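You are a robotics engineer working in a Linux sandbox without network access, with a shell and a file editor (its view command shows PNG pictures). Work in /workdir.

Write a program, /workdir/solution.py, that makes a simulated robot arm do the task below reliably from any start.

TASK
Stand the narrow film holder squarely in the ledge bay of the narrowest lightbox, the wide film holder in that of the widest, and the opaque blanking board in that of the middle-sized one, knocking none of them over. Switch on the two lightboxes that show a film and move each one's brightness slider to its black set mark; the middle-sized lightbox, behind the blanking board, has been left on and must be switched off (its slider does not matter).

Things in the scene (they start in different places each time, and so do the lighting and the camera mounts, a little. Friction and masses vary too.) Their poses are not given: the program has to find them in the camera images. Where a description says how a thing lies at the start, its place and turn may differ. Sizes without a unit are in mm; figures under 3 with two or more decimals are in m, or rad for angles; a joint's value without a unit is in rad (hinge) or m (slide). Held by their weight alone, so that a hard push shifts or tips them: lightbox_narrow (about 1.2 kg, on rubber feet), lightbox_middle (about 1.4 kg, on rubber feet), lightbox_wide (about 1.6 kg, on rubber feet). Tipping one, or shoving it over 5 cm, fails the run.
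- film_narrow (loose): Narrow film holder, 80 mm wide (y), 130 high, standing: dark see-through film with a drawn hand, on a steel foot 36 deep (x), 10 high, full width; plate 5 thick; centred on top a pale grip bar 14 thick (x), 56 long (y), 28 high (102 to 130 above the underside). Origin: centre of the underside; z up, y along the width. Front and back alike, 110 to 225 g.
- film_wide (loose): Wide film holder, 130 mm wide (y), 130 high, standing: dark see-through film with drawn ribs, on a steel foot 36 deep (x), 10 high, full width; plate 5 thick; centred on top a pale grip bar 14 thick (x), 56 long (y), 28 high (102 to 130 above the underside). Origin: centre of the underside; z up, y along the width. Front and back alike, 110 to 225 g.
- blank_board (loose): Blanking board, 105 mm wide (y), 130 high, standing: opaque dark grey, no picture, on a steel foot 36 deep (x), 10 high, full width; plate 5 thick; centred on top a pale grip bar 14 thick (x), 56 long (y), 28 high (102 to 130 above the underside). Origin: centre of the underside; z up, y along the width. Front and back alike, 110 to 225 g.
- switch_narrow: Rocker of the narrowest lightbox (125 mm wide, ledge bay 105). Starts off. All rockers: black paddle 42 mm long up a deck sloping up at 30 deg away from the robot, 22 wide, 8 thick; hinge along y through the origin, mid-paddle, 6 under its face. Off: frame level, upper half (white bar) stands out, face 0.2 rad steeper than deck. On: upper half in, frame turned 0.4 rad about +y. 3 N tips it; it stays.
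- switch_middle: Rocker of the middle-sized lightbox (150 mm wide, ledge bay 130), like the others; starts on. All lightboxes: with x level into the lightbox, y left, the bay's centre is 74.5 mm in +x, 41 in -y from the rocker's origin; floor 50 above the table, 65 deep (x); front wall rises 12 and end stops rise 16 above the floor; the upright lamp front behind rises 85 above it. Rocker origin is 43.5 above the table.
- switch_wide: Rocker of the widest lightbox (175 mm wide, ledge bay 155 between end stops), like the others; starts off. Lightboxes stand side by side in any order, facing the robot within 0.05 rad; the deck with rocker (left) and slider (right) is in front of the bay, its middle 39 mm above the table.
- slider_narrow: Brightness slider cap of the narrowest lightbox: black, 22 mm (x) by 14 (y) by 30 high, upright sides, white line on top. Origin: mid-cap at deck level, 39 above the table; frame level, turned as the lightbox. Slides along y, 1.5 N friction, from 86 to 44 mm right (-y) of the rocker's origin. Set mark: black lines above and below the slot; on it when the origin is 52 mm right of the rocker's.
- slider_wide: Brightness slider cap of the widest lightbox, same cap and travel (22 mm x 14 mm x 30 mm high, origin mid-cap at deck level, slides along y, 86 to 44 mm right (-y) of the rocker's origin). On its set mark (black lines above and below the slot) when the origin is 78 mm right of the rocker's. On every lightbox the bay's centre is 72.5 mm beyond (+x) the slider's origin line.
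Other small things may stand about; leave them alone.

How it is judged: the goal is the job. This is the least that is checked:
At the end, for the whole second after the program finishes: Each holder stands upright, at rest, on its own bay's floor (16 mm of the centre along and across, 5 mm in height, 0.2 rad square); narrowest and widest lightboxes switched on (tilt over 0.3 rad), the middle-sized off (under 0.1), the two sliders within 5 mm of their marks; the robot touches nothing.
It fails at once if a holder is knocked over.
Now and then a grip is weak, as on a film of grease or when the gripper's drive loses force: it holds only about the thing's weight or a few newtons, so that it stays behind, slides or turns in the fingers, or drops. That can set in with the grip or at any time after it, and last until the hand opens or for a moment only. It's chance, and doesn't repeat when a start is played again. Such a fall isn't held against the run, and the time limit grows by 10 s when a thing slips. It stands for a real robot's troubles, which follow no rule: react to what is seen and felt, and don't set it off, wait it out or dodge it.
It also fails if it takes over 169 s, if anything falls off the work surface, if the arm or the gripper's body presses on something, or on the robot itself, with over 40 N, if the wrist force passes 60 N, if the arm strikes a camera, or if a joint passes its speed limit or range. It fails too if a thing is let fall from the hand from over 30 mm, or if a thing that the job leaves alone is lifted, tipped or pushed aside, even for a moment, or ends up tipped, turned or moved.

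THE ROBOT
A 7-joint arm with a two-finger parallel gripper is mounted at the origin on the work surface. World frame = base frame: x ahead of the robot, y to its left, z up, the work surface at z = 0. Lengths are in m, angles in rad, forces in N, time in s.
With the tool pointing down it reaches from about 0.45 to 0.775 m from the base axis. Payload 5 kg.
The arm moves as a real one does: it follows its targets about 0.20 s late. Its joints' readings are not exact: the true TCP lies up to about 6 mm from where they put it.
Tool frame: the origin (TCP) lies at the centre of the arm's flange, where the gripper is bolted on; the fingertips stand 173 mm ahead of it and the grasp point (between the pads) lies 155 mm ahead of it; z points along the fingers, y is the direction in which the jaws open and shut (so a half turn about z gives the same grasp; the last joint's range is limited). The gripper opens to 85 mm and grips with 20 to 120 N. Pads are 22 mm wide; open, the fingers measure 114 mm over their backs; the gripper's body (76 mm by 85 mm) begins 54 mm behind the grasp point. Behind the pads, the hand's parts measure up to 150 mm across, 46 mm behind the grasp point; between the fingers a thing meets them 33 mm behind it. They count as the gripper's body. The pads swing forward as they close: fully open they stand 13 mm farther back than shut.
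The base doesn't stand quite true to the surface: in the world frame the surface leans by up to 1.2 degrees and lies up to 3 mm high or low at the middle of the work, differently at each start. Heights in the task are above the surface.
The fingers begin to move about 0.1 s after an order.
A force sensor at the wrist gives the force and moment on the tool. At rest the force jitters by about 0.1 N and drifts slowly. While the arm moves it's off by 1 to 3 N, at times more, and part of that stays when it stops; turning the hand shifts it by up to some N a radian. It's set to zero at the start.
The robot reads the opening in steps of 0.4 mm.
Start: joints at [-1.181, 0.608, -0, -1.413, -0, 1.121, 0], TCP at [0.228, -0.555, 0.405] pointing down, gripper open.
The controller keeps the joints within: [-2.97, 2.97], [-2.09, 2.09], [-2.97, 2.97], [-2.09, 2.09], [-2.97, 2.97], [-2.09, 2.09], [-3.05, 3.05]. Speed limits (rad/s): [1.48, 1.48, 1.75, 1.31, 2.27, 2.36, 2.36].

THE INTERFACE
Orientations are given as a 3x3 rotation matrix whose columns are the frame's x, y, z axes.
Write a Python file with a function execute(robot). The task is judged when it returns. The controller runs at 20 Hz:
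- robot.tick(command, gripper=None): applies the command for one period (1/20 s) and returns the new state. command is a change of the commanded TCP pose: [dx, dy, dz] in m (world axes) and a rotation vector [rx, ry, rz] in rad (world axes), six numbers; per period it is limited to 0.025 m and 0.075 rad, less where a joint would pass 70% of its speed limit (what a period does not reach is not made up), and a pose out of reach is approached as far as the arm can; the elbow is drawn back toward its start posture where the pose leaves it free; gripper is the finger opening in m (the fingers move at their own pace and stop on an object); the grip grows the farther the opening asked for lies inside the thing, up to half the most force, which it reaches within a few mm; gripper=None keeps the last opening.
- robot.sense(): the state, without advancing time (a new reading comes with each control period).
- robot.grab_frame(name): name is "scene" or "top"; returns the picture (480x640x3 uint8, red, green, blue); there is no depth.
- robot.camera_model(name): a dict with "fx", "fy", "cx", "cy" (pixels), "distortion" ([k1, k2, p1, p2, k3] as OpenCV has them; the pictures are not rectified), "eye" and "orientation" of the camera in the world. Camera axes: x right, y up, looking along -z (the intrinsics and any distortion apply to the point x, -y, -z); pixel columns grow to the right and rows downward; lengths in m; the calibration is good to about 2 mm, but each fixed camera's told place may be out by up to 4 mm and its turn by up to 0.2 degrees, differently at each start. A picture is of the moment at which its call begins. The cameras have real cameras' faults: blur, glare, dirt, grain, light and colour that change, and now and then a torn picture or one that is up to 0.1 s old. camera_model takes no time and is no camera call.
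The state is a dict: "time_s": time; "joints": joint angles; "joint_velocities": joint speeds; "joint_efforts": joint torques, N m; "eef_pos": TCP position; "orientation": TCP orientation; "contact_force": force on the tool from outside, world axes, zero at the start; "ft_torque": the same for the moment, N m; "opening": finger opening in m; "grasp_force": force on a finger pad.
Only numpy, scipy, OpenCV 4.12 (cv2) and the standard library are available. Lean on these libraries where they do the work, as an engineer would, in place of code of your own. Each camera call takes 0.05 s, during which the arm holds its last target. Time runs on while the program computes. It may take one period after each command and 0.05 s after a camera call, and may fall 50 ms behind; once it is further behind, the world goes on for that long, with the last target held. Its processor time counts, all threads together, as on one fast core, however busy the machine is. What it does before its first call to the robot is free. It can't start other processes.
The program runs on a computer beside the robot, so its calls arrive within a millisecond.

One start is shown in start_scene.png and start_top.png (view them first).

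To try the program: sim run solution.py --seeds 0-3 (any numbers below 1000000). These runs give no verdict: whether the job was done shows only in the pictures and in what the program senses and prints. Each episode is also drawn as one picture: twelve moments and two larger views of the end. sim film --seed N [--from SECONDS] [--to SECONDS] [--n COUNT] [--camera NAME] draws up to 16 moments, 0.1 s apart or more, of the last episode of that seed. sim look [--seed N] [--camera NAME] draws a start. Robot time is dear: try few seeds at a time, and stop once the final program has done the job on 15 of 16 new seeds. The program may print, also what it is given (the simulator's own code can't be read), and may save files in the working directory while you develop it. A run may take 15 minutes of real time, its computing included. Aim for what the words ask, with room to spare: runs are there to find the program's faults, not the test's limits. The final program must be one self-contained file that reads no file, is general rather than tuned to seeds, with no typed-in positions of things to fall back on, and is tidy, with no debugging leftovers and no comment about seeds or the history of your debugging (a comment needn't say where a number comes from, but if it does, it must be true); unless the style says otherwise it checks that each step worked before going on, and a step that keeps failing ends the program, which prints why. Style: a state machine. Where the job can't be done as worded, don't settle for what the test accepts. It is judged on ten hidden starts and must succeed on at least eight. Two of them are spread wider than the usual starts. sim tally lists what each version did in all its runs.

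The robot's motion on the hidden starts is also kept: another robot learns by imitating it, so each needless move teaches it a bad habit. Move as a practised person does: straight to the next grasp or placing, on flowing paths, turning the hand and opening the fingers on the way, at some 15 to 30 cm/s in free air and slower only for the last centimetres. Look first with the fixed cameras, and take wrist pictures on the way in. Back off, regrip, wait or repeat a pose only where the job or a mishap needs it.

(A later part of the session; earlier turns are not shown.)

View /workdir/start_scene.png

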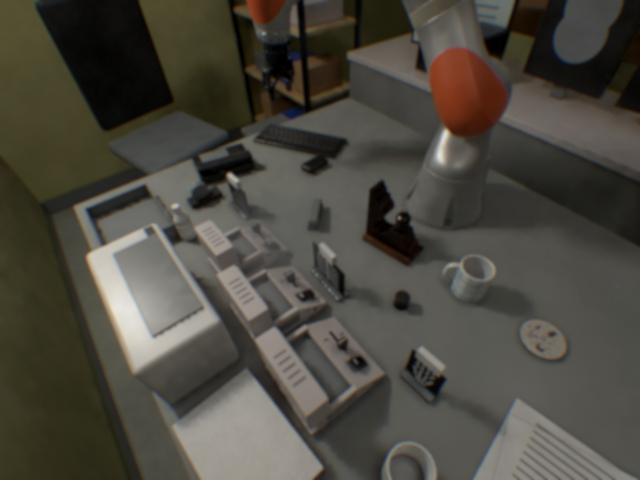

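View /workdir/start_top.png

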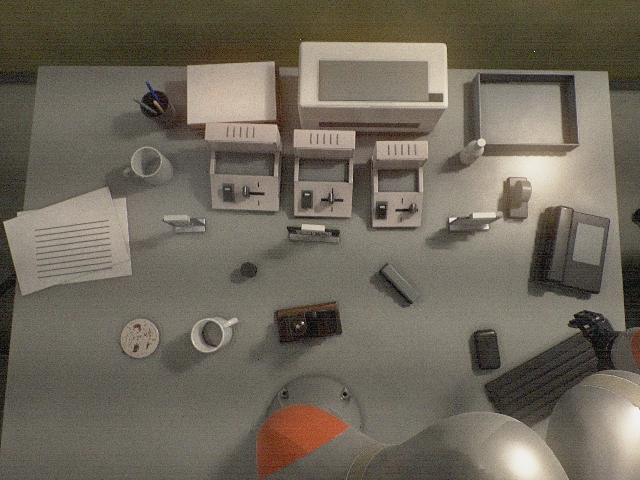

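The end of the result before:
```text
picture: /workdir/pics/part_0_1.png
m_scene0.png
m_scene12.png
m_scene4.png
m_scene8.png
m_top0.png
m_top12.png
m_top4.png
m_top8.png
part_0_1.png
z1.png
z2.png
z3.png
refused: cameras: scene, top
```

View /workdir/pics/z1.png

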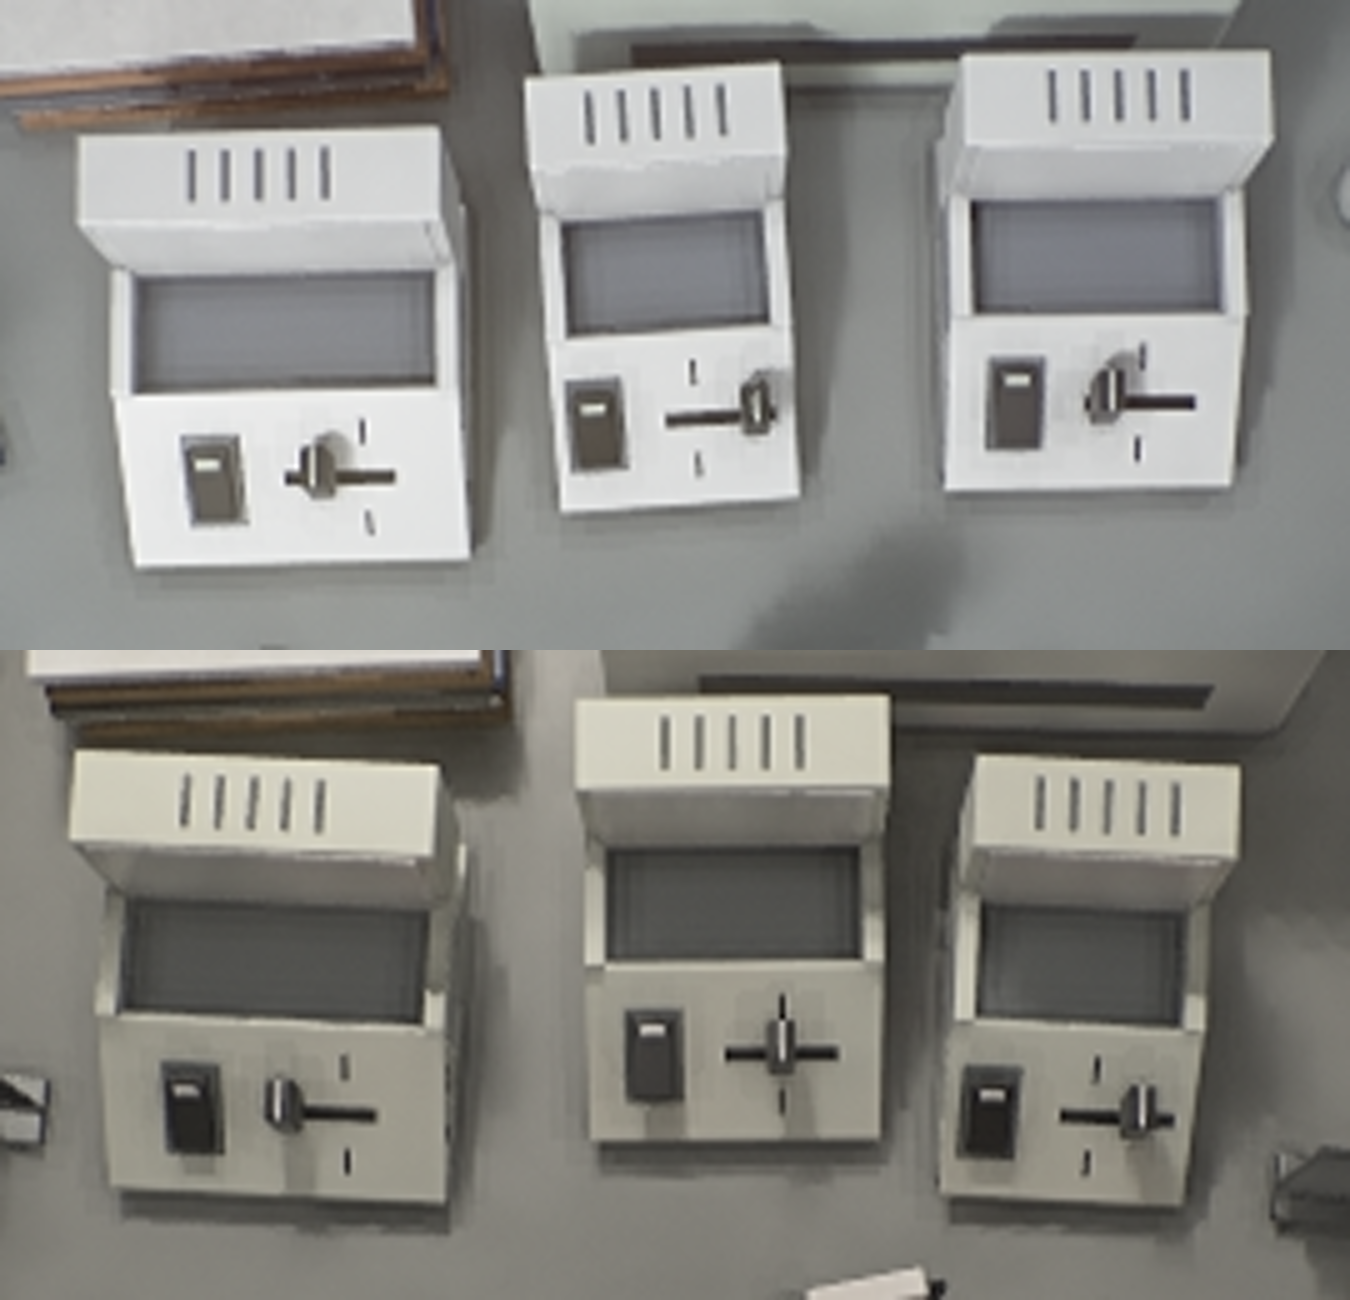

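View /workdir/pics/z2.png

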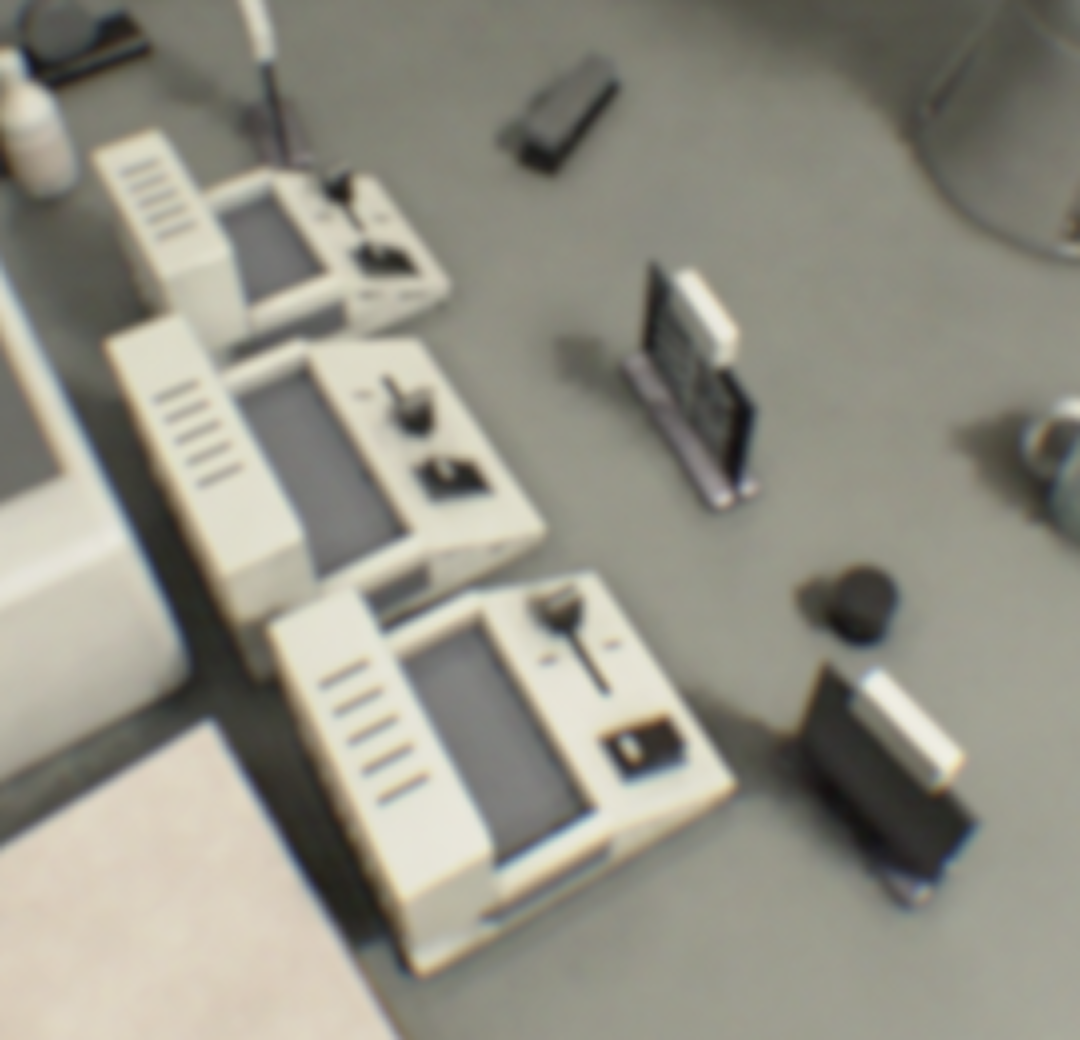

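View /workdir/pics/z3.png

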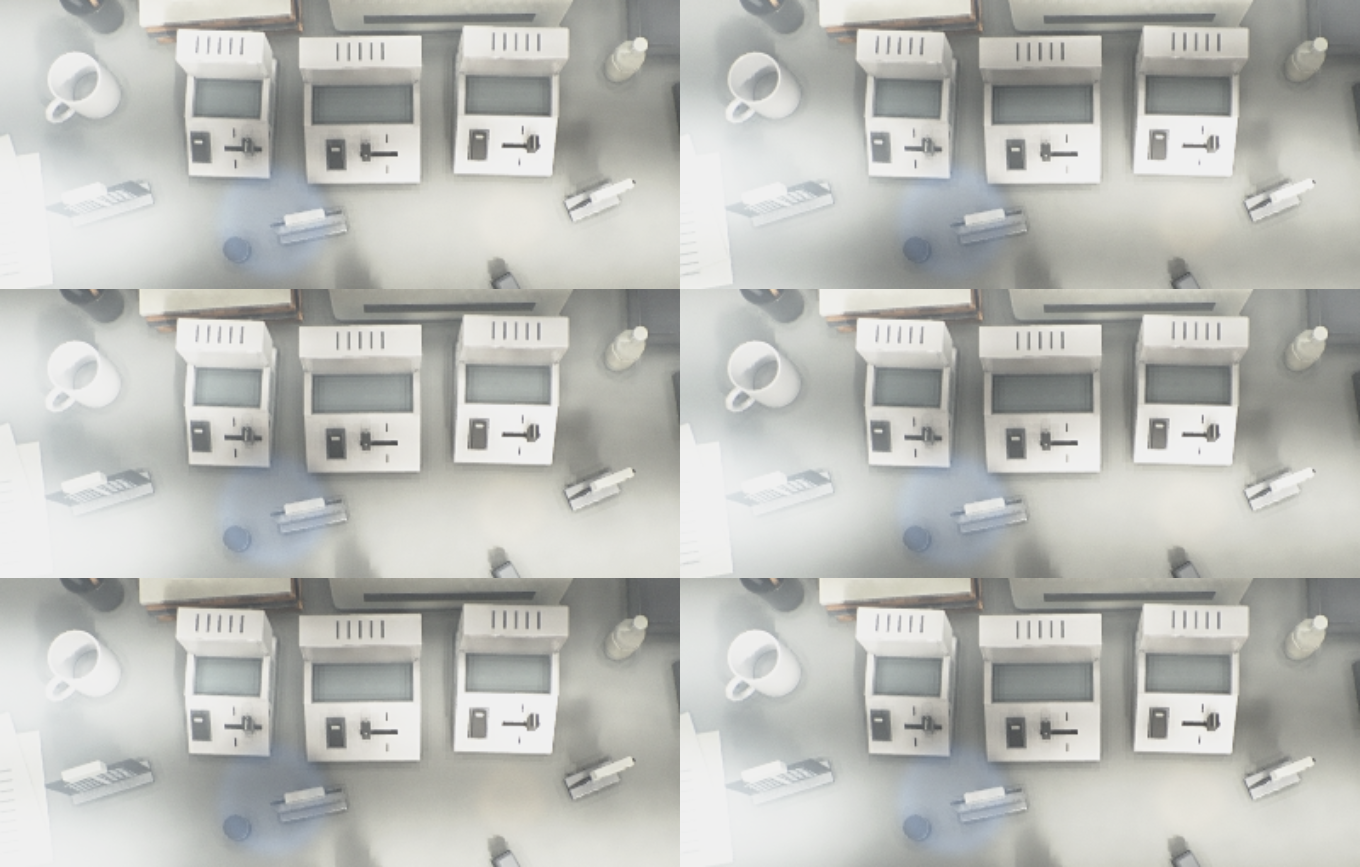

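```bash
cd /workdir; cat > u.py <<'E'
import pickle,cv2,numpy as np
def load(s): return pickle.load(open(f'd/s{s}.pkl','rb'))
def proj(m,P):
    c=(np.asarray(P,float)-m['eye'])@m['orientation']*[1,-1,-1]
    K=np.array([[m['fx'],0,m['cx']],[0,m['fy'],m['cy']],[0,0,1]])
    return cv2.projectPoints(c.reshape(-1,1,3),np.zeros(3),np.zeros(3),K,m['distortion'])[0].reshape(c.shape[:-1]+(2,))
def rect(D,c,z,x0,x1,y0,y1,r):
    X,Y=np.meshgrid(np.arange(x1,x0,-r),np.arange(y1,y0,-r),indexing='ij')
    uv=proj(D[c+'_m'],np.dstack([X,Y,X*0+z])).astype('f4')
    return cv2.remap(np.mean(D[c],0).astype('u1')[...,::-1].copy(),uv,None,cv2.INTER_CUBIC)
E
python3 - <<'E'
from u import *
rows=[]
for s in (0,1,2,3,6,11):
    D=load(s); rows.append(rect(D,'top',.13,.40,.60,-.5,.5,.0007))
cv2.imwrite('pics/z1.png',np.vstack(rows))
D=load(7)
cv2.imwrite('pics/z2.png',np.vstack([rect(D,'top',z,.52,.78,-.3,.3,.0005) for z in(.135,.05)]))
E
```

View /workdir/pics/z1.png

View /workdir/pics/z2.png

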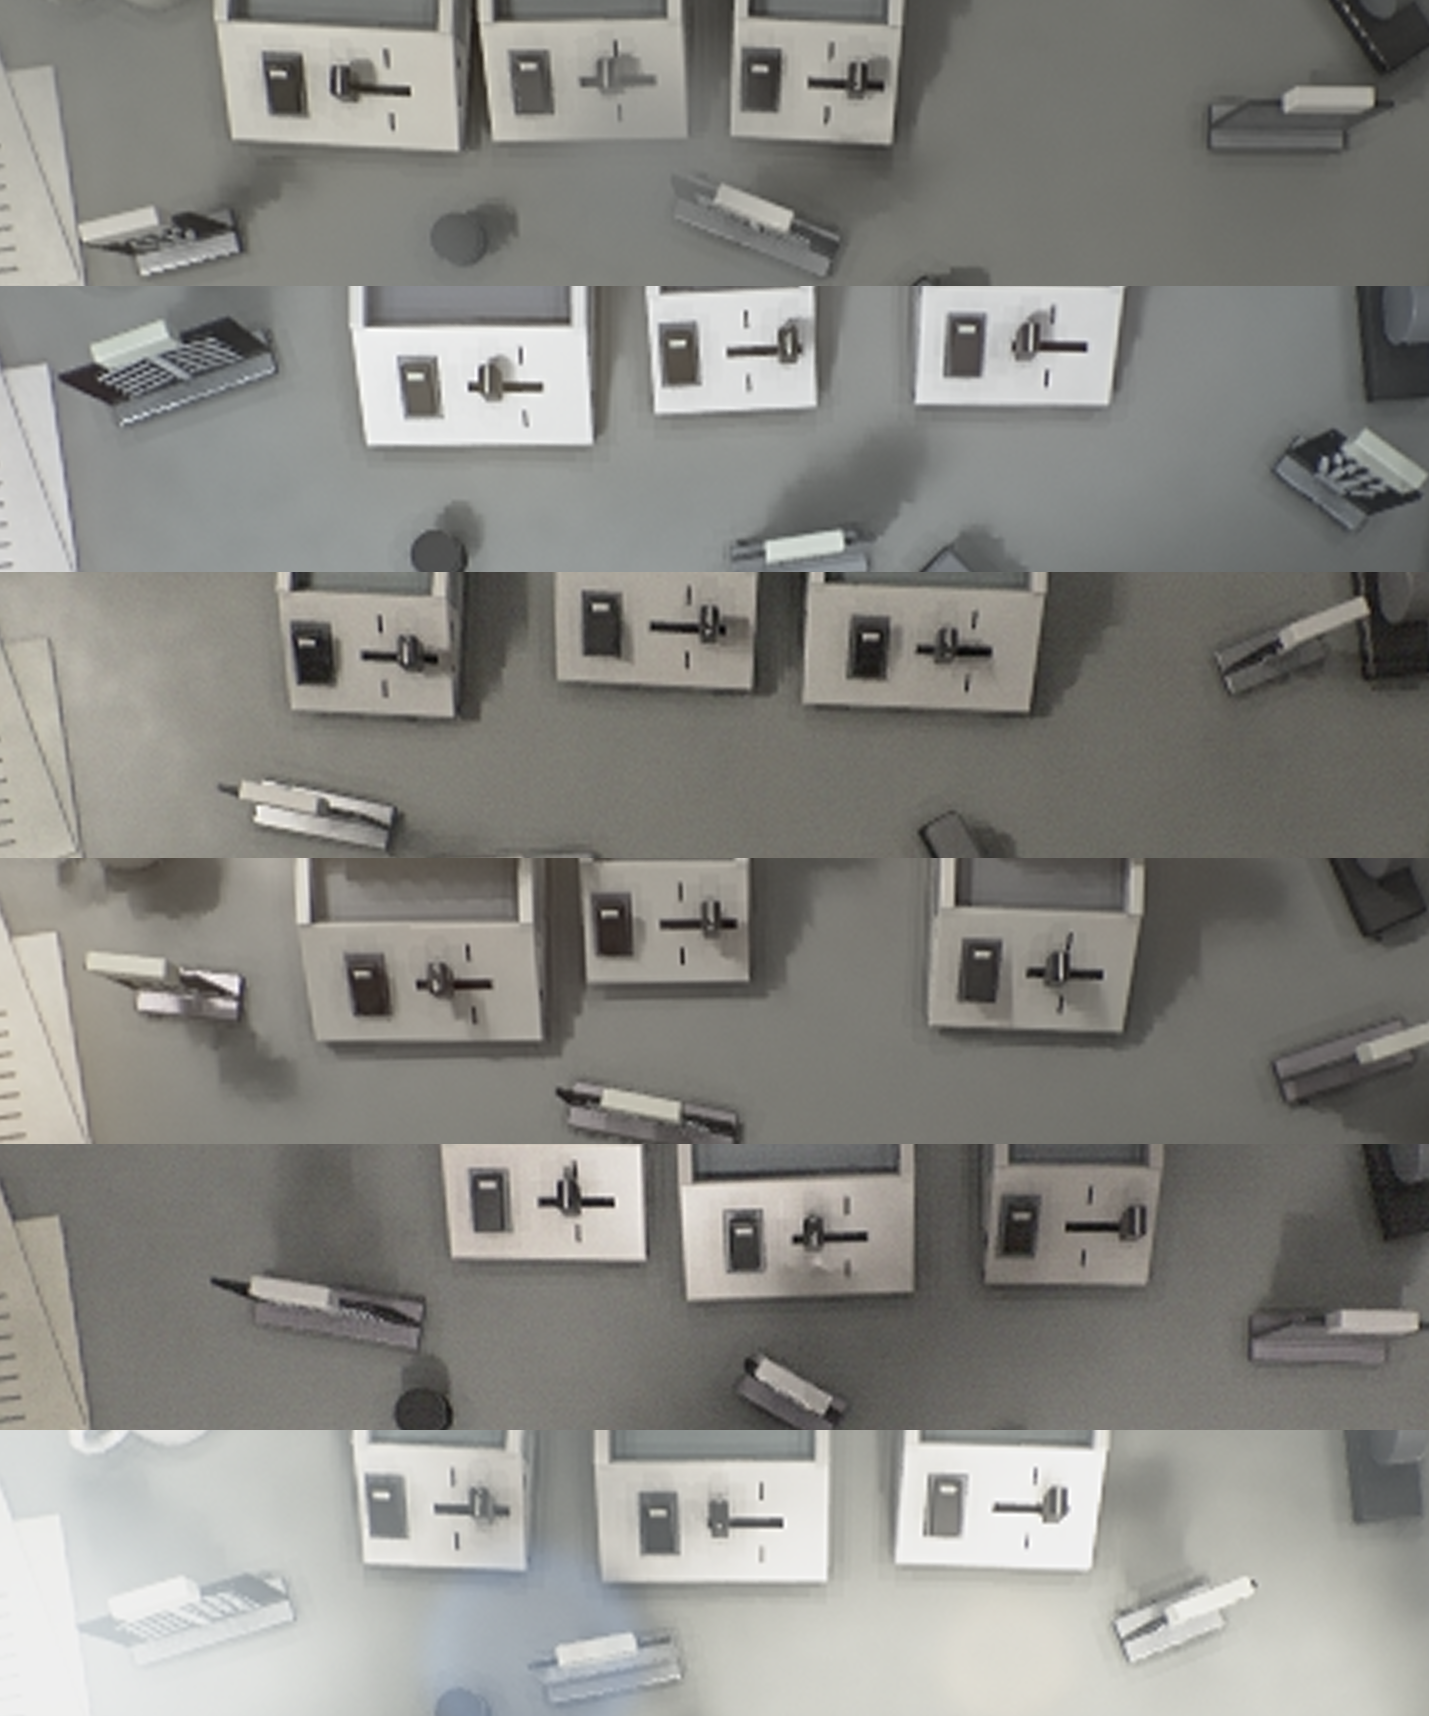

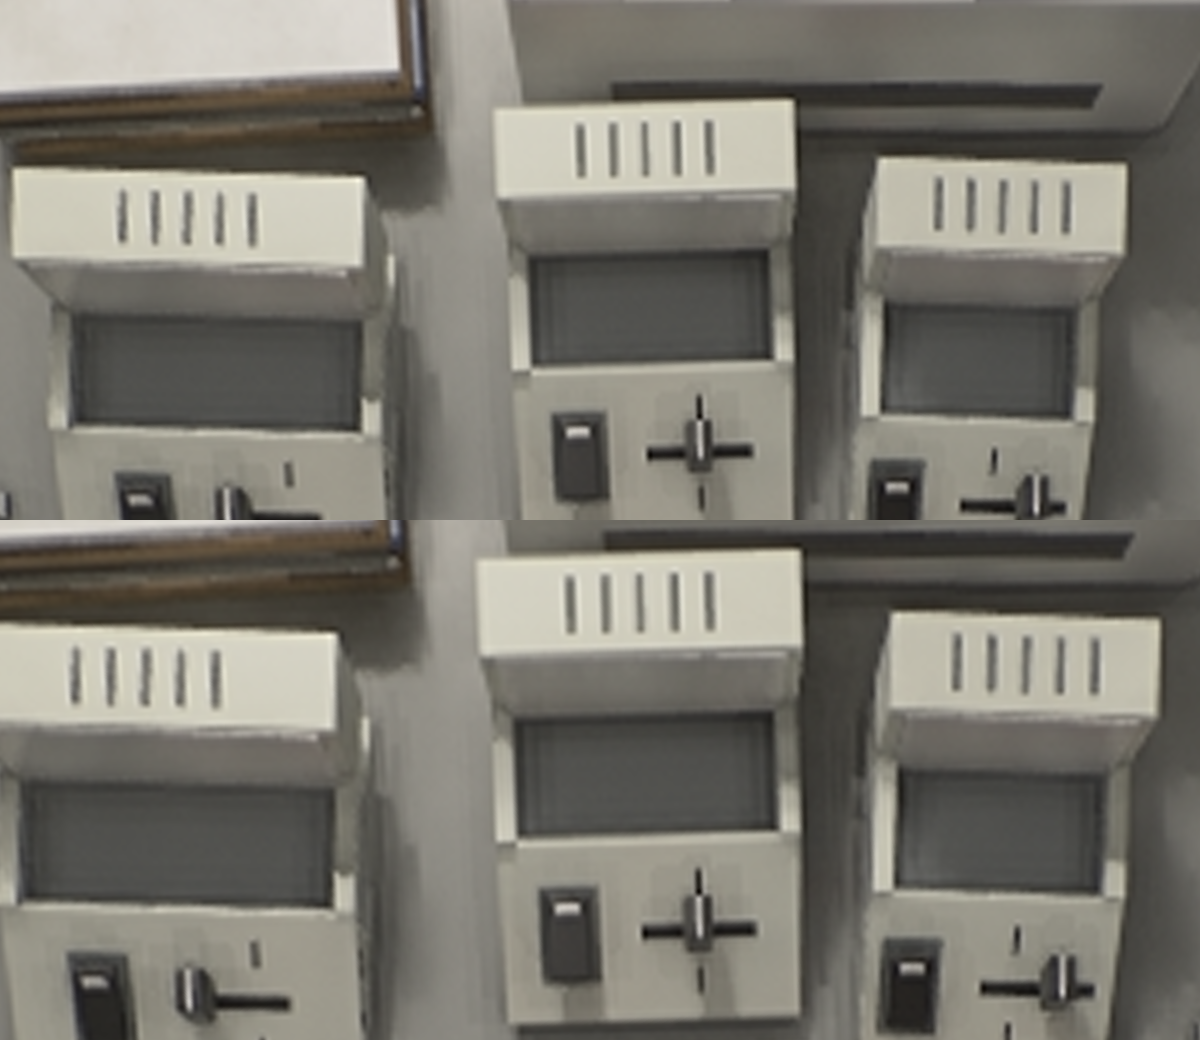

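```bash
cd /workdir; cat > vis.py <<'E'
import itertools
from dataclasses import dataclass, field

import cv2
import numpy as np
from scipy.interpolate import CubicSpline
from scipy.ndimage import gaussian_filter1d, maximum_filter
from scipy.optimize import least_squares, linear_sum_assignment
from scipy.spatial.transform import Rotation

cv2.setNumThreads(1)
MM = 1e-3
UP = np.array([0.0, 0.0, 1.0])

# ----------------------------------------------------------------------------------------------
# The things. A lightbox's frame stands on the table under the centre of its bay.
# ----------------------------------------------------------------------------------------------
SIZES = ("narrow", "middle", "wide")
BOX_WIDTH = {"narrow": 125, "middle": 150, "wide": 175}
HOLDER_WIDTH = {"narrow": 80, "middle": 105, "wide": 130}
SET_MARK = {"narrow": 52, "middle": 65, "wide": 78}
SLIDER_TRAVEL = (44, 86)
WANTED_ON = {"narrow": True, "middle": False, "wide": True}
ROCKER = np.array([-74.5, 41.0, 43.5])
SLIDER_X, DECK_Z, DECK_SLOPE = -72.5, 39.0, np.radians(30)
BAY_FLOOR, LAMP_TOP, HOLDER_TOP = 50, 135, 130

# Surfaces that get a grey level of their own when a model is fitted, and their usual levels.
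(TABLE, TOP, DECK, FRONT, SIDE, FLOOR, VENT, BLACK, BEZEL, WHITE, CAP,
 BAR_TOP, BAR_SIDE, PLATE, PICTURE, FOOT, FOOT_SIDE) = range(17)
USUAL_GREY = np.float32([.45, .85, .85, .7, .65, .42, .4, .2, .33, .8, .3,
                         .85, .7, .17, .3, .45, .25])


def turn(yaw=0.0, pitch=0.0):
    return Rotation.from_euler("ZY", [yaw, pitch]).as_matrix()


def block(x0, x1, y0, y1, z0, z1, top, front, side):
    """The top and the four walls of a cuboid, each counter-clockwise from outside."""
    ring = [(x0, y0), (x1, y0), (x1, y1), (x0, y1)]
    faces = [([(*a, z0), (*b, z0), (*b, z1), (*a, z1)], surface)
             for a, b, surface in zip(ring, ring[1:] + ring[:1], (side, front, side, front))]
    return faces + [level(x0, x1, y0, y1, z1, top)]


def level(x0, x1, y0, y1, z, surface):
    return [(x0, y0, z), (x1, y0, z), (x1, y1, z), (x0, y1, z)], surface


def on_deck(x0, x1, y0, y1, surface, lift=0.0):
    corners, _ = level(x0, x1, y0, y1, 0, surface)
    return [(x, y, DECK_Z + lift + (x - SLIDER_X) * np.tan(DECK_SLOPE))
            for x, y, _ in corners], surface


def paddle_slope(on):
    return DECK_SLOPE + (-0.2 if on else 0.2)


@dataclass
class Thing:
    size: str
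    pos: np.ndarray
    yaw: float = 0.0

    def world(self, local_mm):
        return self.pos + MM * np.asarray(local_mm, float) @ turn(self.yaw).T

    def local(self, point):
        return (point - self.pos) @ turn(self.yaw) / MM


@dataclass
class Holder(Thing):
    LANDMARK = (0, 0, 115)
    RIM = 3

    def faces(self):
        """Faces in drawing order, in mm."""
        w = HOLDER_WIDTH[self.size] / 2
        faces = block(-18, 18, -w, w, 0, 10, FOOT, FOOT_SIDE, FOOT_SIDE)
        faces += block(-2.5, 2.5, -w, w, 10, 106, PLATE, PLATE, PLATE)
        if self.size != "middle":
            faces += block(-2.5, 2.5, 14 - w, w - 14, 24, 90, PICTURE, PICTURE, PICTURE)[1:4:2]
        return faces + block(-7, 7, -28, 28, 102, HOLDER_TOP, BAR_TOP, BAR_SIDE, BAR_SIDE)


@dataclass
class Lightbox(Thing):
    slider: float = None
    on: bool = False
    LANDMARK = (-20, 0, 65)
    RIM = 0

    def faces(self):
        """Faces in drawing order, in mm."""
        w = BOX_WIDTH[self.size] / 2
        ry, mark = ROCKER[1], ROCKER[1] - SET_MARK[self.size]
        faces = [level(-32.5, 32.5, -w, w, BAY_FLOOR, FLOOR)]
        faces += block(32.5, 77.5, -w, w, BAY_FLOOR, LAMP_TOP, TOP, FRONT, SIDE)[1::2]
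        faces += block(-32.5, 32.5, -w, 10 - w, BAY_FLOOR, 66, TOP, SIDE, SIDE)
        faces += block(-36, -32.5, -w, w, BAY_FLOOR, 62, DECK, SIDE, SIDE)[1::3]
        faces += [on_deck(-112.5, -32.5, -w, w, DECK)]
        faces += block(-32.5, 32.5, w - 10, w, BAY_FLOOR, 66, TOP, SIDE, SIDE)
        faces += block(32.5, 77.5, -w, w, BAY_FLOOR, LAMP_TOP, TOP, FRONT, SIDE)[::2]
        faces += [level(41.5, 68.5, y - 2, y + 2, LAMP_TOP, VENT) for y in range(-32, 33, 16)]
        faces += [on_deck(SLIDER_X - 3, SLIDER_X + 3, ry - 92, ry - 38, BLACK),
                  on_deck(SLIDER_X + 16, SLIDER_X + 28, mark - 1.2, mark + 1.2, BLACK),
                  on_deck(SLIDER_X - 28, SLIDER_X - 16, mark - 1.2, mark + 1.2, BLACK),
                  on_deck(SLIDER_X - 22, SLIDER_X + 22, ry - 14.5, ry + 14.5, BEZEL, 1.5)]
        paddle = block(-21, 21, -11, 11, -2, 6, BLACK, BLACK, BLACK)
        paddle += [level(10, 15, -6, 6, 6, WHITE)]
        tilt = turn(pitch=-paddle_slope(self.on))
        faces += [(np.array(quad) @ tilt.T + ROCKER, surface) for quad, surface in paddle]
        if self.slider is not None:
            x, y, top = SLIDER_X, ry - self.slider, DECK_Z + 30
            faces += block(x - 11, x + 11, y - 7, y + 7, DECK_Z, top, CAP, CAP, CAP)
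            faces += [level(x - 10, x + 10, y - 1.2, y + 1.2, top, WHITE)]
        return faces


# ----------------------------------------------------------------------------------------------
# Seeing: the things' models are drawn and fitted to the pictures of both cameras.
# ----------------------------------------------------------------------------------------------
CAMERA_BLUR = {"top": 0.55, "scene": 1.25}
FINE = 4


class View:
    """One camera's model and a grey picture from it."""

    def __init__(self, name, model, frames):
        self.model, self.blur = model, CAMERA_BLUR[name]
        self.eye, self.axes = np.asarray(model["eye"]), np.asarray(model["orientation"])
        greys = [cv2.cvtColor(frame, cv2.COLOR_RGB2GRAY) for frame in frames]
        self.grey = np.median(greys, axis=0).astype(np.float32) / 255

    def project(self, points):
        m = self.model
        seen = (points - self.eye) @ self.axes * [1, -1, -1]
        matrix = np.array([[m["fx"], 0, m["cx"]], [0, m["fy"], m["cy"]], [0, 0, 1]])
        pixels, _ = cv2.projectPoints(seen.reshape(-1, 3), np.zeros(3), np.zeros(3), matrix,
                                      np.asarray(m["distortion"], float))
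        return pixels.reshape(seen.shape[:-1] + (2,))

    def plan(self, grid):
        """The picture resampled at a grid of world points."""
        return cv2.remap(self.grey, self.project(grid).astype(np.float32), None,
                         cv2.INTER_LINEAR, borderMode=cv2.BORDER_REPLICATE)

    def window(self, points, margin):
        """Left, top, width and height of the pixels around some world points."""
        pixels = self.project(points).reshape(-1, 2)
        corner = np.floor(pixels.min(0) - margin).astype(int)
        return (*corner, *(np.ceil(pixels.max(0) + margin).astype(int) - corner))

    def crop(self, window):
        left, top, width, height = window
        centre = (float(left + (width - 1) / 2), float(top + (height - 1) / 2))
        return cv2.getRectSubPix(self.grey, (int(width), int(height)), centre)

    def draw(self, thing, window):
        """A finely resolved map of which surface of the thing each point of the window shows."""
        left, top, width, height = window
        quads, surfaces = zip(*thing.faces())
        quads = (self.project(thing.world(quads)) - (left - 0.5, top - 0.5)) * FINE - 0.5
        a, b = quads[:, 2] - quads[:, 0], quads[:, 3] - quads[:, 1]
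        facing = a[:, 0] * b[:, 1] < a[:, 1] * b[:, 0]
        labels = np.zeros((height * FINE, width * FINE), np.uint8)
        for quad, surface, shown in zip(np.int32(np.round(quads * 16)), surfaces, facing):
            if shown:
                cv2.fillConvexPoly(labels, quad, surface, shift=4)
        return labels

    def soften(self, fine):
        coarse = cv2.resize(fine.astype(np.float32, copy=False), None, fx=1 / FINE, fy=1 / FINE,
                            interpolation=cv2.INTER_AREA)
        return cv2.GaussianBlur(coarse, (0, 0), self.blur)

    def outline(self, labels, rim):
        mask = np.uint8(labels[FINE // 2::FINE, FINE // 2::FINE] > 0)
        return cv2.dilate(mask, None, iterations=rim) > 0

    def unhidden(self, thing, others, window):
        """The pixels of the window that no nearer thing covers."""
        free = np.ones(window[:1:-1], bool)
        for other in others:
            nearer = np.linalg.norm(other.pos - self.eye) < np.linalg.norm(thing.pos - self.eye)
            if nearer and np.linalg.norm(other.pos - thing.pos) < 0.3:
                free &= ~self.outline(self.draw(other, window), 1)
        return free


def corners(thing):
    return thing.world([quad for quad, _ in thing.faces()])


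def shifted(thing, dx=0.0, dy=0.0, dyaw=0.0):
    return replace(thing, pos=thing.pos + (dx, dy, 0), yaw=thing.yaw + dyaw)


def correlate(view, thing, reach):
    """Slide the thing's usual look over the picture: the best correlation and the thing there."""
    left, top, width, height = window = view.window(corners(thing), thing.RIM + 2)
    labels = view.draw(thing, window)
    picture = view.crop((left - reach, top - reach, width + 2 * reach, height + 2 * reach))
    scores = cv2.matchTemplate(picture, view.soften(USUAL_GREY[labels]), cv2.TM_CCOEFF_NORMED,
                               mask=np.float32(view.outline(labels, thing.RIM)))
    _, score, _, peak = cv2.minMaxLoc(np.nan_to_num(scores, posinf=0, neginf=0))
    mark = thing.world(thing.LANDMARK)
    pixels = view.project(mark + MM * np.eye(3, k=-1))
    step = np.linalg.solve((pixels[1:] - pixels[0]).T, np.subtract(peak, reach)) * MM
    return score, shifted(thing, *step)


def shade(view, labels, picture, mask):
    """Fit a grey level to each surface, and a ramp of light: the levels and what is left over."""
    surfaces = np.flatnonzero(np.bincount(labels[::2, ::2].ravel()))
    rows, columns = np.nonzero(mask)
    basis = np.column_stack([view.soften(labels == s)[mask] for s in surfaces]
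                            + [(rows - rows.mean()) / 50, (columns - columns.mean()) / 50])
    values = picture[mask] - picture[mask].mean()
    fit = np.linalg.solve(basis.T @ basis + 0.05 * np.eye(basis.shape[1]), basis.T @ values)
    levels = np.zeros(len(USUAL_GREY), np.float32)
    levels[surfaces] = fit[:-2]
    return levels, values - basis @ fit, basis


def refine(view, thing, others=(), rounds=3):
    """Robust Gauss-Newton fit of the thing's place and turn to one picture."""
    window = view.window(corners(thing), thing.RIM + 4)
    picture, free = view.crop(window), view.unhidden(thing, others, window)
    steps = np.diag([1.2 * MM, 1.2 * MM, 0.025])
    for _ in range(rounds):
        labels = view.draw(thing, window)
        mask = view.outline(labels, thing.RIM) & free
        if mask.sum() < 60:
            break
        levels, misfit, basis = shade(view, labels, picture, mask)
        slopes = [view.soften(levels[view.draw(shifted(thing, *step), window)]
                              - levels[view.draw(shifted(thing, *-step), window)])[mask] / 2
                  for step in steps]
        weight = 1 / np.hypot(1, misfit / (2 * misfit.std() + 1e-6))
        system = np.column_stack(slopes + [basis]) * weight[:, None]
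        move = np.linalg.lstsq(system, misfit * weight, rcond=1e-4)[0][:3]
        thing = shifted(thing, *np.clip(move, -3, 3) @ steps)
    return thing


def misfits(view, rivals, region, others=()):
    """How badly each of several rival models explains the pixels around some world points."""
    window = view.window(region, 4)
    mask = np.zeros(window[:1:-1], np.uint8)
    hull = cv2.convexHull(np.int32(np.round(view.project(region).reshape(-1, 2) - window[:2])))
    cv2.fillConvexPoly(mask, hull, 1)
    mask = (cv2.dilate(mask, None, iterations=rivals[0].RIM) > 0)
    mask &= view.unhidden(rivals[0], others, window)
    if mask.sum() < 30:
        return np.ones(len(rivals))
    picture = view.crop(window)
    return np.array([shade(view, view.draw(rival, window), picture, mask)[1].var() + 1e-6
                     for rival in rivals])


def grid_at(height, xs, ys):
    return np.stack(np.broadcast_arrays(xs[:, None], ys, height), axis=-1)


def contrast(image, scale):
    """The picture's detail, evened out between bright, dark and veiled parts."""
    detail = image - cv2.GaussianBlur(image, (0, 0), scale)
    return detail / (np.sqrt(cv2.GaussianBlur(detail ** 2, (0, 0), 2 * scale)) + 0.015)


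def peaks(scores, spacing, count):
    found = np.argwhere(scores == maximum_filter(scores, spacing))
    return found[np.argsort(-scores[tuple(found.T)])[:count]]


def find_lightboxes(views):
    """Each lightbox as each camera sees it: {size: {camera: Lightbox}}."""
    top, pitch = views["top"], 2.5 * MM
    xs, ys = np.arange(0.40, 0.86, pitch), np.arange(-0.50, 0.50, pitch)
    plan = contrast(top.plan(grid_at(BAY_FLOOR * MM, xs, ys)), 6)
    found = {}
    for size in SIZES:
        sample = Lightbox(size, np.array([xs.mean(), top.eye[1], 0.0]))
        patch = grid_at(BAY_FLOOR, np.arange(-120, 41, 2.5), np.arange(-70, 71, 2.5))
        window = top.window(corners(sample), 20)
        drawn = top.soften(USUAL_GREY[top.draw(sample, window)])
        pixels = np.float32(top.project(sample.world(patch)) - window[:2])
        template = contrast(cv2.remap(drawn, pixels, None, cv2.INTER_LINEAR), 6)
        scores = cv2.matchTemplate(plan, template, cv2.TM_CCOEFF_NORMED)
        origin = np.array([xs[0], ys[0], 0]) - patch[0, 0] * (MM, MM, 0)
        found[size] = [correlate(top, Lightbox(size, origin + np.append(peak, 0) * pitch), 3)
                       for peak in peaks(scores, 31, 4)]
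    rows = [row for row in itertools.product(*found.values())
            if all(abs(a.pos[1] - b.pos[1]) > 0.11
                   for (_, a), (_, b) in itertools.combinations(row, 2))]
    row = max(rows, key=lambda row: sum(score for score, _ in row), default=None)
    if row is None or min(score for score, _ in row) < MIN_BOX_MATCH:
        raise StepFailed("the three lightboxes were not all seen")
    DBG.append([round(s,2) for s,_ in row])
    boxes = [read_controls(top, refine(top, box)) for _, box in row]
    boxes = [refine(top, box, rounds=1) for box in boxes]
    scene = views["scene"]
    return {box.size: {"top": box,
                       "scene": refine(scene, correlate(scene, box, 6)[1],
                                       [other for other in boxes if other is not box])}
            for box in boxes}


def read_controls(view, box):
    """The lightbox with its slider and rocker set as the picture shows them."""
    def cuboid(x0, x1, y0, y1, z0, z1):
        return box.world(list(itertools.product((x0, x1), (y0, y1), (z0, z1))))

    track = cuboid(SLIDER_X - 13, SLIDER_X + 13, ROCKER[1] - 96, ROCKER[1] - 34, DECK_Z, DECK_Z + 30)
    tries = np.arange(SLIDER_TRAVEL[0], SLIDER_TRAVEL[1] + 1, 3.0)
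    for _ in range(2):
        best = tries[misfits(view, [replace(box, slider=s) for s in tries], track).argmin()]
        tries = best + np.linspace(-2, 2, 7)
    paddle = cuboid(ROCKER[0] - 12, ROCKER[0] + 18, ROCKER[1] - 10, ROCKER[1] + 10, 50, 55)
    off, on = misfits(view, [replace(box, on=state) for state in (False, True)], paddle)
    DBG.append(round(float(np.log(off/on)),2))
    return replace(box, slider=best, on=bool(on < off))


def bar_candidates(views, height, yaws, count, boxes):
    """Places and turns at which both cameras show something like a pale grip bar."""
    pitch = 2.5 * MM
    xs, ys = np.arange(0.30, 0.76, pitch), np.arange(-0.58, 0.58, pitch)
    grid = grid_at(height + 125 * MM, xs, ys)
    plans = [contrast(view.plan(grid), 5) for view in views.values()]
    u, v = np.mgrid[-16:17, -16:17] * 2.5
    scores = []
    for yaw in yaws:
        across, along = abs(u * np.cos(yaw) + v * np.sin(yaw)), abs(v * np.cos(yaw) - u * np.sin(yaw))
        bar = np.clip((8 - across) / 2.5, 0, 1) * np.clip((29 - along) / 2.5, 0, 1)
        around = np.clip((17 - across) / 2.5, 0, 1) * np.clip((39 - along) / 2.5, 0, 1) - bar
        kernel = np.float32(bar / bar.sum() - around / around.sum())
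        top, scene = (cv2.filter2D(plan, -1, kernel) for plan in plans)
        scores.append(top + 0.7 * cv2.dilate(scene, np.ones((7, 7))))
    best, turns = np.max(scores, axis=0), np.argmax(scores, axis=0)
    for box in boxes:
        x, y, _ = np.moveaxis(box.local(grid), -1, 0)
        best[(x > -125) & (abs(y) < BOX_WIDTH[box.size] / 2 + 15)] = -np.inf
    return [(np.array([xs[i], ys[j], height]), yaws[turns[i, j]]) for i, j in peaks(best, 15, count)]


def fit_holder(views, holder, reach):
    """How well the holder's look matches near its supposed place, and its place in each view."""
    fits = {name: correlate(view, holder, reach) for name, view in views.items()}
    return np.mean([score for score, _ in fits.values()]), {n: h for n, (_, h) in fits.items()}


def find_holders(views, sizes, boxes, yaws):
    """The holders that stand on the table, as each camera sees them: {size: {camera: Holder}}."""
    matches = []
    for pos, yaw in bar_candidates(views, 0.0, yaws, 10, boxes):
        fits = [fit_holder(views, Holder(size, pos, yaw), 4) for size in SIZES]
        matches.append(max(fits, key=lambda fit: fit[0]))
    matches.sort(key=lambda fit: -fit[0])
    DBG.append([round(float(s),2) for s,_ in matches[:5]])
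    kept = []
    for score, seen in matches:
        apart = all(np.linalg.norm(seen["top"].pos - k["top"].pos) > 0.05 for k in kept)
        if score > MIN_HOLDER_MATCH and apart and len(kept) < len(sizes):
            kept.append(seen)
    if len(kept) < len(sizes):
        raise StepFailed("a holder was not seen standing on the table")
    costs, fitted = np.zeros((len(kept), len(sizes))), []
    for cost, seen in zip(costs, kept):
        fitted.append({size: {} for size in sizes})
        for name, view in views.items():
            others = list(boxes) + [k[name] for k in kept if k is not seen] if name == "scene" else []
            start = refine(view, seen[name], others, rounds=2)
            rivals = [refine(view, replace(start, size=size), others, rounds=2) for size in sizes]
            cost += np.log(misfits(view, rivals, corners(replace(start, size="wide")), others))
            for rival in rivals:
                fitted[-1][rival.size][name] = rival
    DBG.append(np.round(costs-costs.min(1,keepdims=True),2).tolist())
    return {sizes[j]: fitted[i][sizes[j]] for i, j in zip(*linear_sum_assignment(costs))}


from dataclasses import replace
class StepFailed(Exception): pass
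MIN_BOX_MATCH=.5; MIN_HOLDER_MATCH=.3; DBG=[]
E
cat > tv.py <<'E'
import sys,time
from vis import *
from u import load
def overlay(view,things,win,k=3):
    l,t,w,h=win
    im=cv2.cvtColor(np.uint8(np.clip(cv2.resize(view.crop(win),None,fx=4,fy=4,interpolation=cv2.INTER_CUBIC),0,1)*255),cv2.COLOR_GRAY2BGR)
    for th in things:
        lab=view.draw(th,win)
        e=(lab!=np.roll(lab,1,0))|(lab!=np.roll(lab,1,1))
        im[e]={'narrow':(0,0,255),'middle':(0,200,0),'wide':(255,100,0)}[th.size]
    return im
if __name__=='__main__':
  for s in map(int,sys.argv[1:]):
    D=load(s); t0=time.process_time(); DBG.clear()
    V={c:View(c,D[c+'_m'],D[c][:3]) for c in('top','scene')}
    B=find_lightboxes(V); t1=time.process_time()
    H=find_holders(V,SIZES,[b['top'] for b in B.values()],np.arange(-.9,.91,.15))
    print(s,'t',round(t1-t0,2),round(time.process_time()-t1,2),DBG)
    for o in list(B.values())+list(H.values()):
        print('   ',o['top'].size,o['top'].pos[:2].round(3),round(o['top'].yaw,3),((o['scene'].pos-o['top'].pos)[:2]*1e3).round(1),round(o['scene'].yaw-o['top'].yaw,3),getattr(o['top'],'slider',''),getattr(o['top'],'on',''))
    for c,win in(('top',(100,110,420,170)),('scene',(180,140,320,320))):
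        cv2.imwrite(f'pics/o_{c}{s}.png',overlay(V[c],[o[c] for o in list(B.values())+list(H.values())],win))
E
OMP_NUM_THREADS=1 OPENBLAS_NUM_THREADS=1 python3 tv.py $(seq 0 13)
```

```text
0 t 1.26 3.31 [[0.7, 0.84, 0.73], -1.74, 1.7, -1.27, [0.85, 0.77, 0.7, 0.55, 0.44], [[0.45, 0.38, 0.0], [0.33, 0.0, 0.45], [0.0, 1.13, 1.25]]]
    narrow [ 0.634 -0.076] -0.057 [-9.1 -4.8] 0.001 73.33333333333333 False
    middle [0.635 0.103] 0.014 [-10.   -5.4] -0.002 59.666666666666664 True
    wide [0.63  0.284] -0.057 [-11.1  -6.1] -0.004 49.333333333333336 False
    wide [ 0.455 -0.028] -0.384 [-10.   -4.7] -0.008  
    middle [ 0.533 -0.433] 0.002 [-6.8  1.6] -0.056  
    narrow [0.444 0.418] 0.238 [-13.4  -5.9] 0.011  
1 t 1.23 2.71 [[0.78, 0.89, 0.9], -1.54, 1.16, -1.92, [0.87, 0.77, 0.76, 0.51, 0.44], [[0.0, 0.01, 0.56], [1.82, 1.32, 0.0], [0.0, 0.9, 0.86]]]
    narrow [ 0.646 -0.009] 0.044 [ 6.1 -0.8] 0.009 82.33333333333333 False
    middle [ 0.65  -0.229] -0.007 [6.  0.3] 0.002 45.666666666666664 True
    wide [0.62  0.184] 0.0 [ 6.3 -2.8] 0.006 56.0 False
    middle [ 0.418 -0.063] 0.153 [ 7.7 -1.5] -0.058  
    wide [0.561 0.409] 0.331 [ 6. -4.] 0.001  
    narrow [ 0.479 -0.474] -0.615 [ 5.2 -1.7] -0.014  
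2 t 0.97 2.8 [[0.64, 0.65, 0.73], -1.1, 1.26, -1.35, [0.79, 0.78, 0.68, 0.45, 0.41], [[1.47, 1.08, 0.0], [0.0, 0.32, 0.42], [0.58, 0.0, 0.15]]]
    narrow [0.634 0.262] -0.046 [-7.6 -0.2] -0.003 76.33333333333333 False
    middle [0.656 0.043] -0.05 [-6.4  3.4] -0.003 81.66666666666667 True
    wide [ 0.638 -0.159] -0.043 [-4.6  8.2] 0.009 57.333333333333336 False
    wide [0.393 0.16 ] 0.055 [-4.9  2.8] -0.017  
    narrow [ 0.568 -0.43 ] 0.391 [-0.8 16.3] -0.049  
    middle [0.427 0.294] -0.172 [ 9.  11.1] -0.038  
3 t 1.16 2.36 [[0.77, 0.71, 0.75], -0.97, 1.74, -1.07, [0.83, 0.83, 0.76, 0.33, 0.32], [[0.12, 0.0, 0.19], [2.26, 1.66, 0.0], [0.0, 1.18, 1.26]]]
    narrow [0.648 0.04 ] 0.008 [-0.5  2.6] -0.012 75.33333333333333 False
    middle [ 0.611 -0.242] -0.04 [0.8 4.3] -0.004 56.666666666666664 True
    wide [0.602 0.225] 0.004 [-1.4  1.5] -0.005 57.666666666666664 False
    middle [ 0.474 -0.487] 0.318 [4.1 7.5] -0.021  
    wide [0.428 0.051] -0.202 [3.4 5.9] -0.01  
    narrow [0.528 0.414] -0.129 [-2.3  1.4] 0.008  
4 t 0.97 2.92 [[0.72, 0.75, 0.72], -1.6, 1.61, -0.83, [0.85, 0.81, 0.75, 0.48, 0.42], [[2.06, 1.51, 0.0], [0.0, 1.01, 1.08], [0.13, 0.0, 0.33]]]
    narrow [0.638 0.268] -0.045 [1.1 3.3] 0.007 72.33333333333333 False
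    middle [ 0.617 -0.023] -0.032 [2.  1.6] 0.004 76.33333333333333 True
    wide [ 0.635 -0.229] -0.003 [2.3 0.4] 0.002 53.0 False
    wide [0.419 0.045] 0.411 [-1.8 -0.4] 0.013  
    narrow [0.521 0.431] 0.162 [-0.9  2.2] 0.018  
    middle [ 0.534 -0.403] 0.184 [3.  5.2] -0.069  
5 t 1.3 2.82 [[0.81, 0.75, 0.81], -1.82, 1.37, -1.3, [0.88, 0.81, 0.8, 0.47, 0.4], [[1.97, 1.13, 0.0], [1.19, 0.0, 1.03], [0.0, 0.49, 0.81]]]
    narrow [ 0.604 -0.193] -0.035 [4.7 1.7] 0.014 73.33333333333333 False
    middle [0.652 0.187] -0.059 [-0.4 -1.1] 0.006 86.0 True
    wide [ 0.653 -0.014] -0.038 [2.2 0.6] 0.01 47.0 False
    wide [0.417 0.054] -0.131 [1.9 0.3] -0.01  
    middle [0.49  0.314] 0.086 [-1.3 -1.9] 0.014  
    narrow [ 0.526 -0.345] -0.224 [7.1 2.8] -0.029  
6 t 1.14 1.94 [[0.87, 0.82, 0.72], -1.43, 1.2, -0.93, [0.87, 0.74, 0.68, 0.46, 0.43], [[0.0, 0.2, 0.23], [1.33, 0.9, 0.0], [0.12, 0.0, 0.16]]]
    narrow [ 0.631 -0.268] -0.007 [4.5 2.2] 0.007 83.66666666666667 False
    middle [0.65  0.132] -0.017 [4.8 1.9] 0.004 61.333333333333336 True
    wide [ 0.621 -0.057] 0.037 [4.9 2. ] 0.004 52.333333333333336 False
    narrow [ 0.43  -0.055] -0.532 [4.3 1.6] -0.011  
    wide [0.497 0.298] -0.17 [2.  1.4] -0.001  
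    middle [ 0.476 -0.465] -0.019 [5.3 2.2] -0.072  
7 t 0.82 2.06 [[0.74, 0.76, 0.76], -1.59, 1.65, -1.6, [0.84, 0.82, 0.8, 0.48, 0.41], [[0.0, 0.75, 0.94], [0.19, 0.0, 0.54], [1.84, 1.5, 0.0]]]
    narrow [ 0.622 -0.199] -0.038 [-0.8  1.5] -0.001 73.33333333333333 False
    middle [ 0.65  -0.023] 0.024 [-2.6 -0.8] -0.005 65.0 True
    wide [0.616 0.208] -0.03 [-3.4 -2.1] -0.005 50.0 False
    narrow [ 0.443 -0.092] 0.241 [-0.2  2.1] -0.029  
    middle [ 0.514 -0.358] -0.098 [0.9 7.3] 0.041  
    wide [0.55  0.403] -0.079 [-3.4 -2.1] 0.012  
8 t 1.71 1.97 [[0.83, 0.83, 0.85], -1.83, 1.31, -1.41, [0.89, 0.69, 0.63, 0.44, 0.39], [[0.0, 1.06, 1.2], [0.3, 0.0, 0.19], [0.63, 0.41, 0.0]]]
    narrow [0.627 0.192] 0.026 [3.1 2.6] 0.002 80.0 False
    middle [ 0.587 -0.201] -0.013 [3.4 3.1] 0.009 66.66666666666667 True
    wide [0.615 0.   ] -0.027 [3.1 3.2] 0.007 49.333333333333336 False
    narrow [0.455 0.398] -0.022 [4.3 2. ] -0.003  
    middle [0.418 0.076] -0.295 [-2.8 -4.1] -0.058  
    wide [ 0.462 -0.485] 0.36 [  5.6 -15.1] 0.143  
9 t 0.93 1.87 [[0.8, 0.74, 0.76], -1.21, 1.05, -1.29, [0.82, 0.81, 0.72, 0.43, 0.37], [[0.26, 0.0, 0.29], [0.0, 1.7, 1.89], [1.68, 1.12, 0.0]]]
    narrow [ 0.609 -0.128] 0.034 [-5.2  4.5] -0.002 72.66666666666667 False
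    middle [0.643 0.109] 0.045 [-4.9  5. ] 0.002 70.33333333333333 True
    wide [0.648 0.288] -0.042 [-5.3  4.3] 0.003 57.666666666666664 False
    middle [ 0.536 -0.386] 0.311 [-5.9  7.2] -0.064  
    narrow [0.425 0.113] 0.514 [-5.9  3. ] -0.052  
    wide [0.464 0.315] 0.018 [-5.8  1.6] -0.03  
10 t 1.72 2.42 [[0.81, 0.81, 0.85], -1.61, 2.03, -1.49, [0.89, 0.8, 0.75, 0.48, 0.37], [[0.0, 1.33, 1.65], [1.25, 0.0, 1.04], [0.91, 0.69, 0.0]]]
    narrow [ 0.623 -0.196] -0.041 [2.6 5.3] 0.012 77.66666666666667 False
    middle [ 0.645 -0.004] 0.025 [1.1 4.3] 0.008 58.333333333333336 True
    wide [0.658 0.222] -0.028 [0.4 3.5] 0.008 54.666666666666664 False
    narrow [0.478 0.06 ] 0.022 [0.6 3. ] -0.036  
    middle [0.531 0.405] -0.059 [-0.2  2.5] 0.012  
    wide [ 0.558 -0.401] -0.278 [5.4 9.2] 0.029  
11 t 0.85 2.57 [[0.75, 0.84, 0.87], -1.54, 1.12, -1.8, [0.71, 0.71, 0.7, 0.39, 0.37], [[0.0, 0.65, 0.83], [0.44, 0.0, 0.11], [2.23, 1.73, 0.0]]]
    narrow [0.638 0.207] -0.04 [4.  1.4] -0.004 74.0 False
    middle [ 0.639 -0.216] -0.032 [3.3 0.9] -0.0 80.0 True
    wide [0.627 0.004] 0.008 [3.9 1.4] -0.009 45.333333333333336 False
    narrow [ 0.483 -0.351] 0.37 [4.3 3.6] -0.068  
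    middle [0.446 0.083] 0.189 [6.  1.1] -0.02  
    wide [0.484 0.397] 0.284 [5.7 1.2] 0.001  
12 t 1.07 2.55 [[0.73, 0.69, 0.78], -1.4, 0.7, -0.87, [0.85, 0.82, 0.47, 0.41, 0.4], [[1.13, 0.0, 0.77], [0.0, 1.62, 1.69], [0.08, 0.06, 0.0]]]
    narrow [ 0.614 -0.212] -0.033 [ 0.4 -1.6] -0.023 80.0 False
    middle [ 0.611 -0.036] -0.037 [ 0.5 -1.6] -0.006 52.333333333333336 True
    wide [0.638 0.248] 0.01 [ 0.5 -1.2] -0.007 54.666666666666664 False
    middle [0.422 0.029] -0.053 [3.3 0.3] -0.008  
    narrow [0.419 0.363] -0.0 [2.9 1.3] 0.005  
    wide [ 0.438 -0.353] 0.301 [ 2.2 14.6] 0.096  
13 t 0.8 2.93 [[0.76, 0.66, 0.75], -1.19, 0.99, -0.96, [0.83, 0.77, 0.61, 0.6, 0.5], [[1.55, 0.0, 0.99], [1.03, 0.89, 0.0], [0.0, 1.29, 1.45]]]
    narrow [ 0.616 -0.217] -0.024 [-3.2  1.1] -0.005 77.0 False
    middle [ 0.633 -0.003] -0.052 [-4. -0.] -0.001 80.66666666666667 True
    wide [0.657 0.192] 0.027 [-4.1 -0.9] -0.0 45.666666666666664 False
    middle [0.458 0.073] 0.091 [-5.2 -2.1] -0.022  
    wide [ 0.486 -0.395] -0.106 [-4.   3.4] -0.038  
    narrow [0.512 0.331] -0.289 [-4.7 -1.4] -0.038
```

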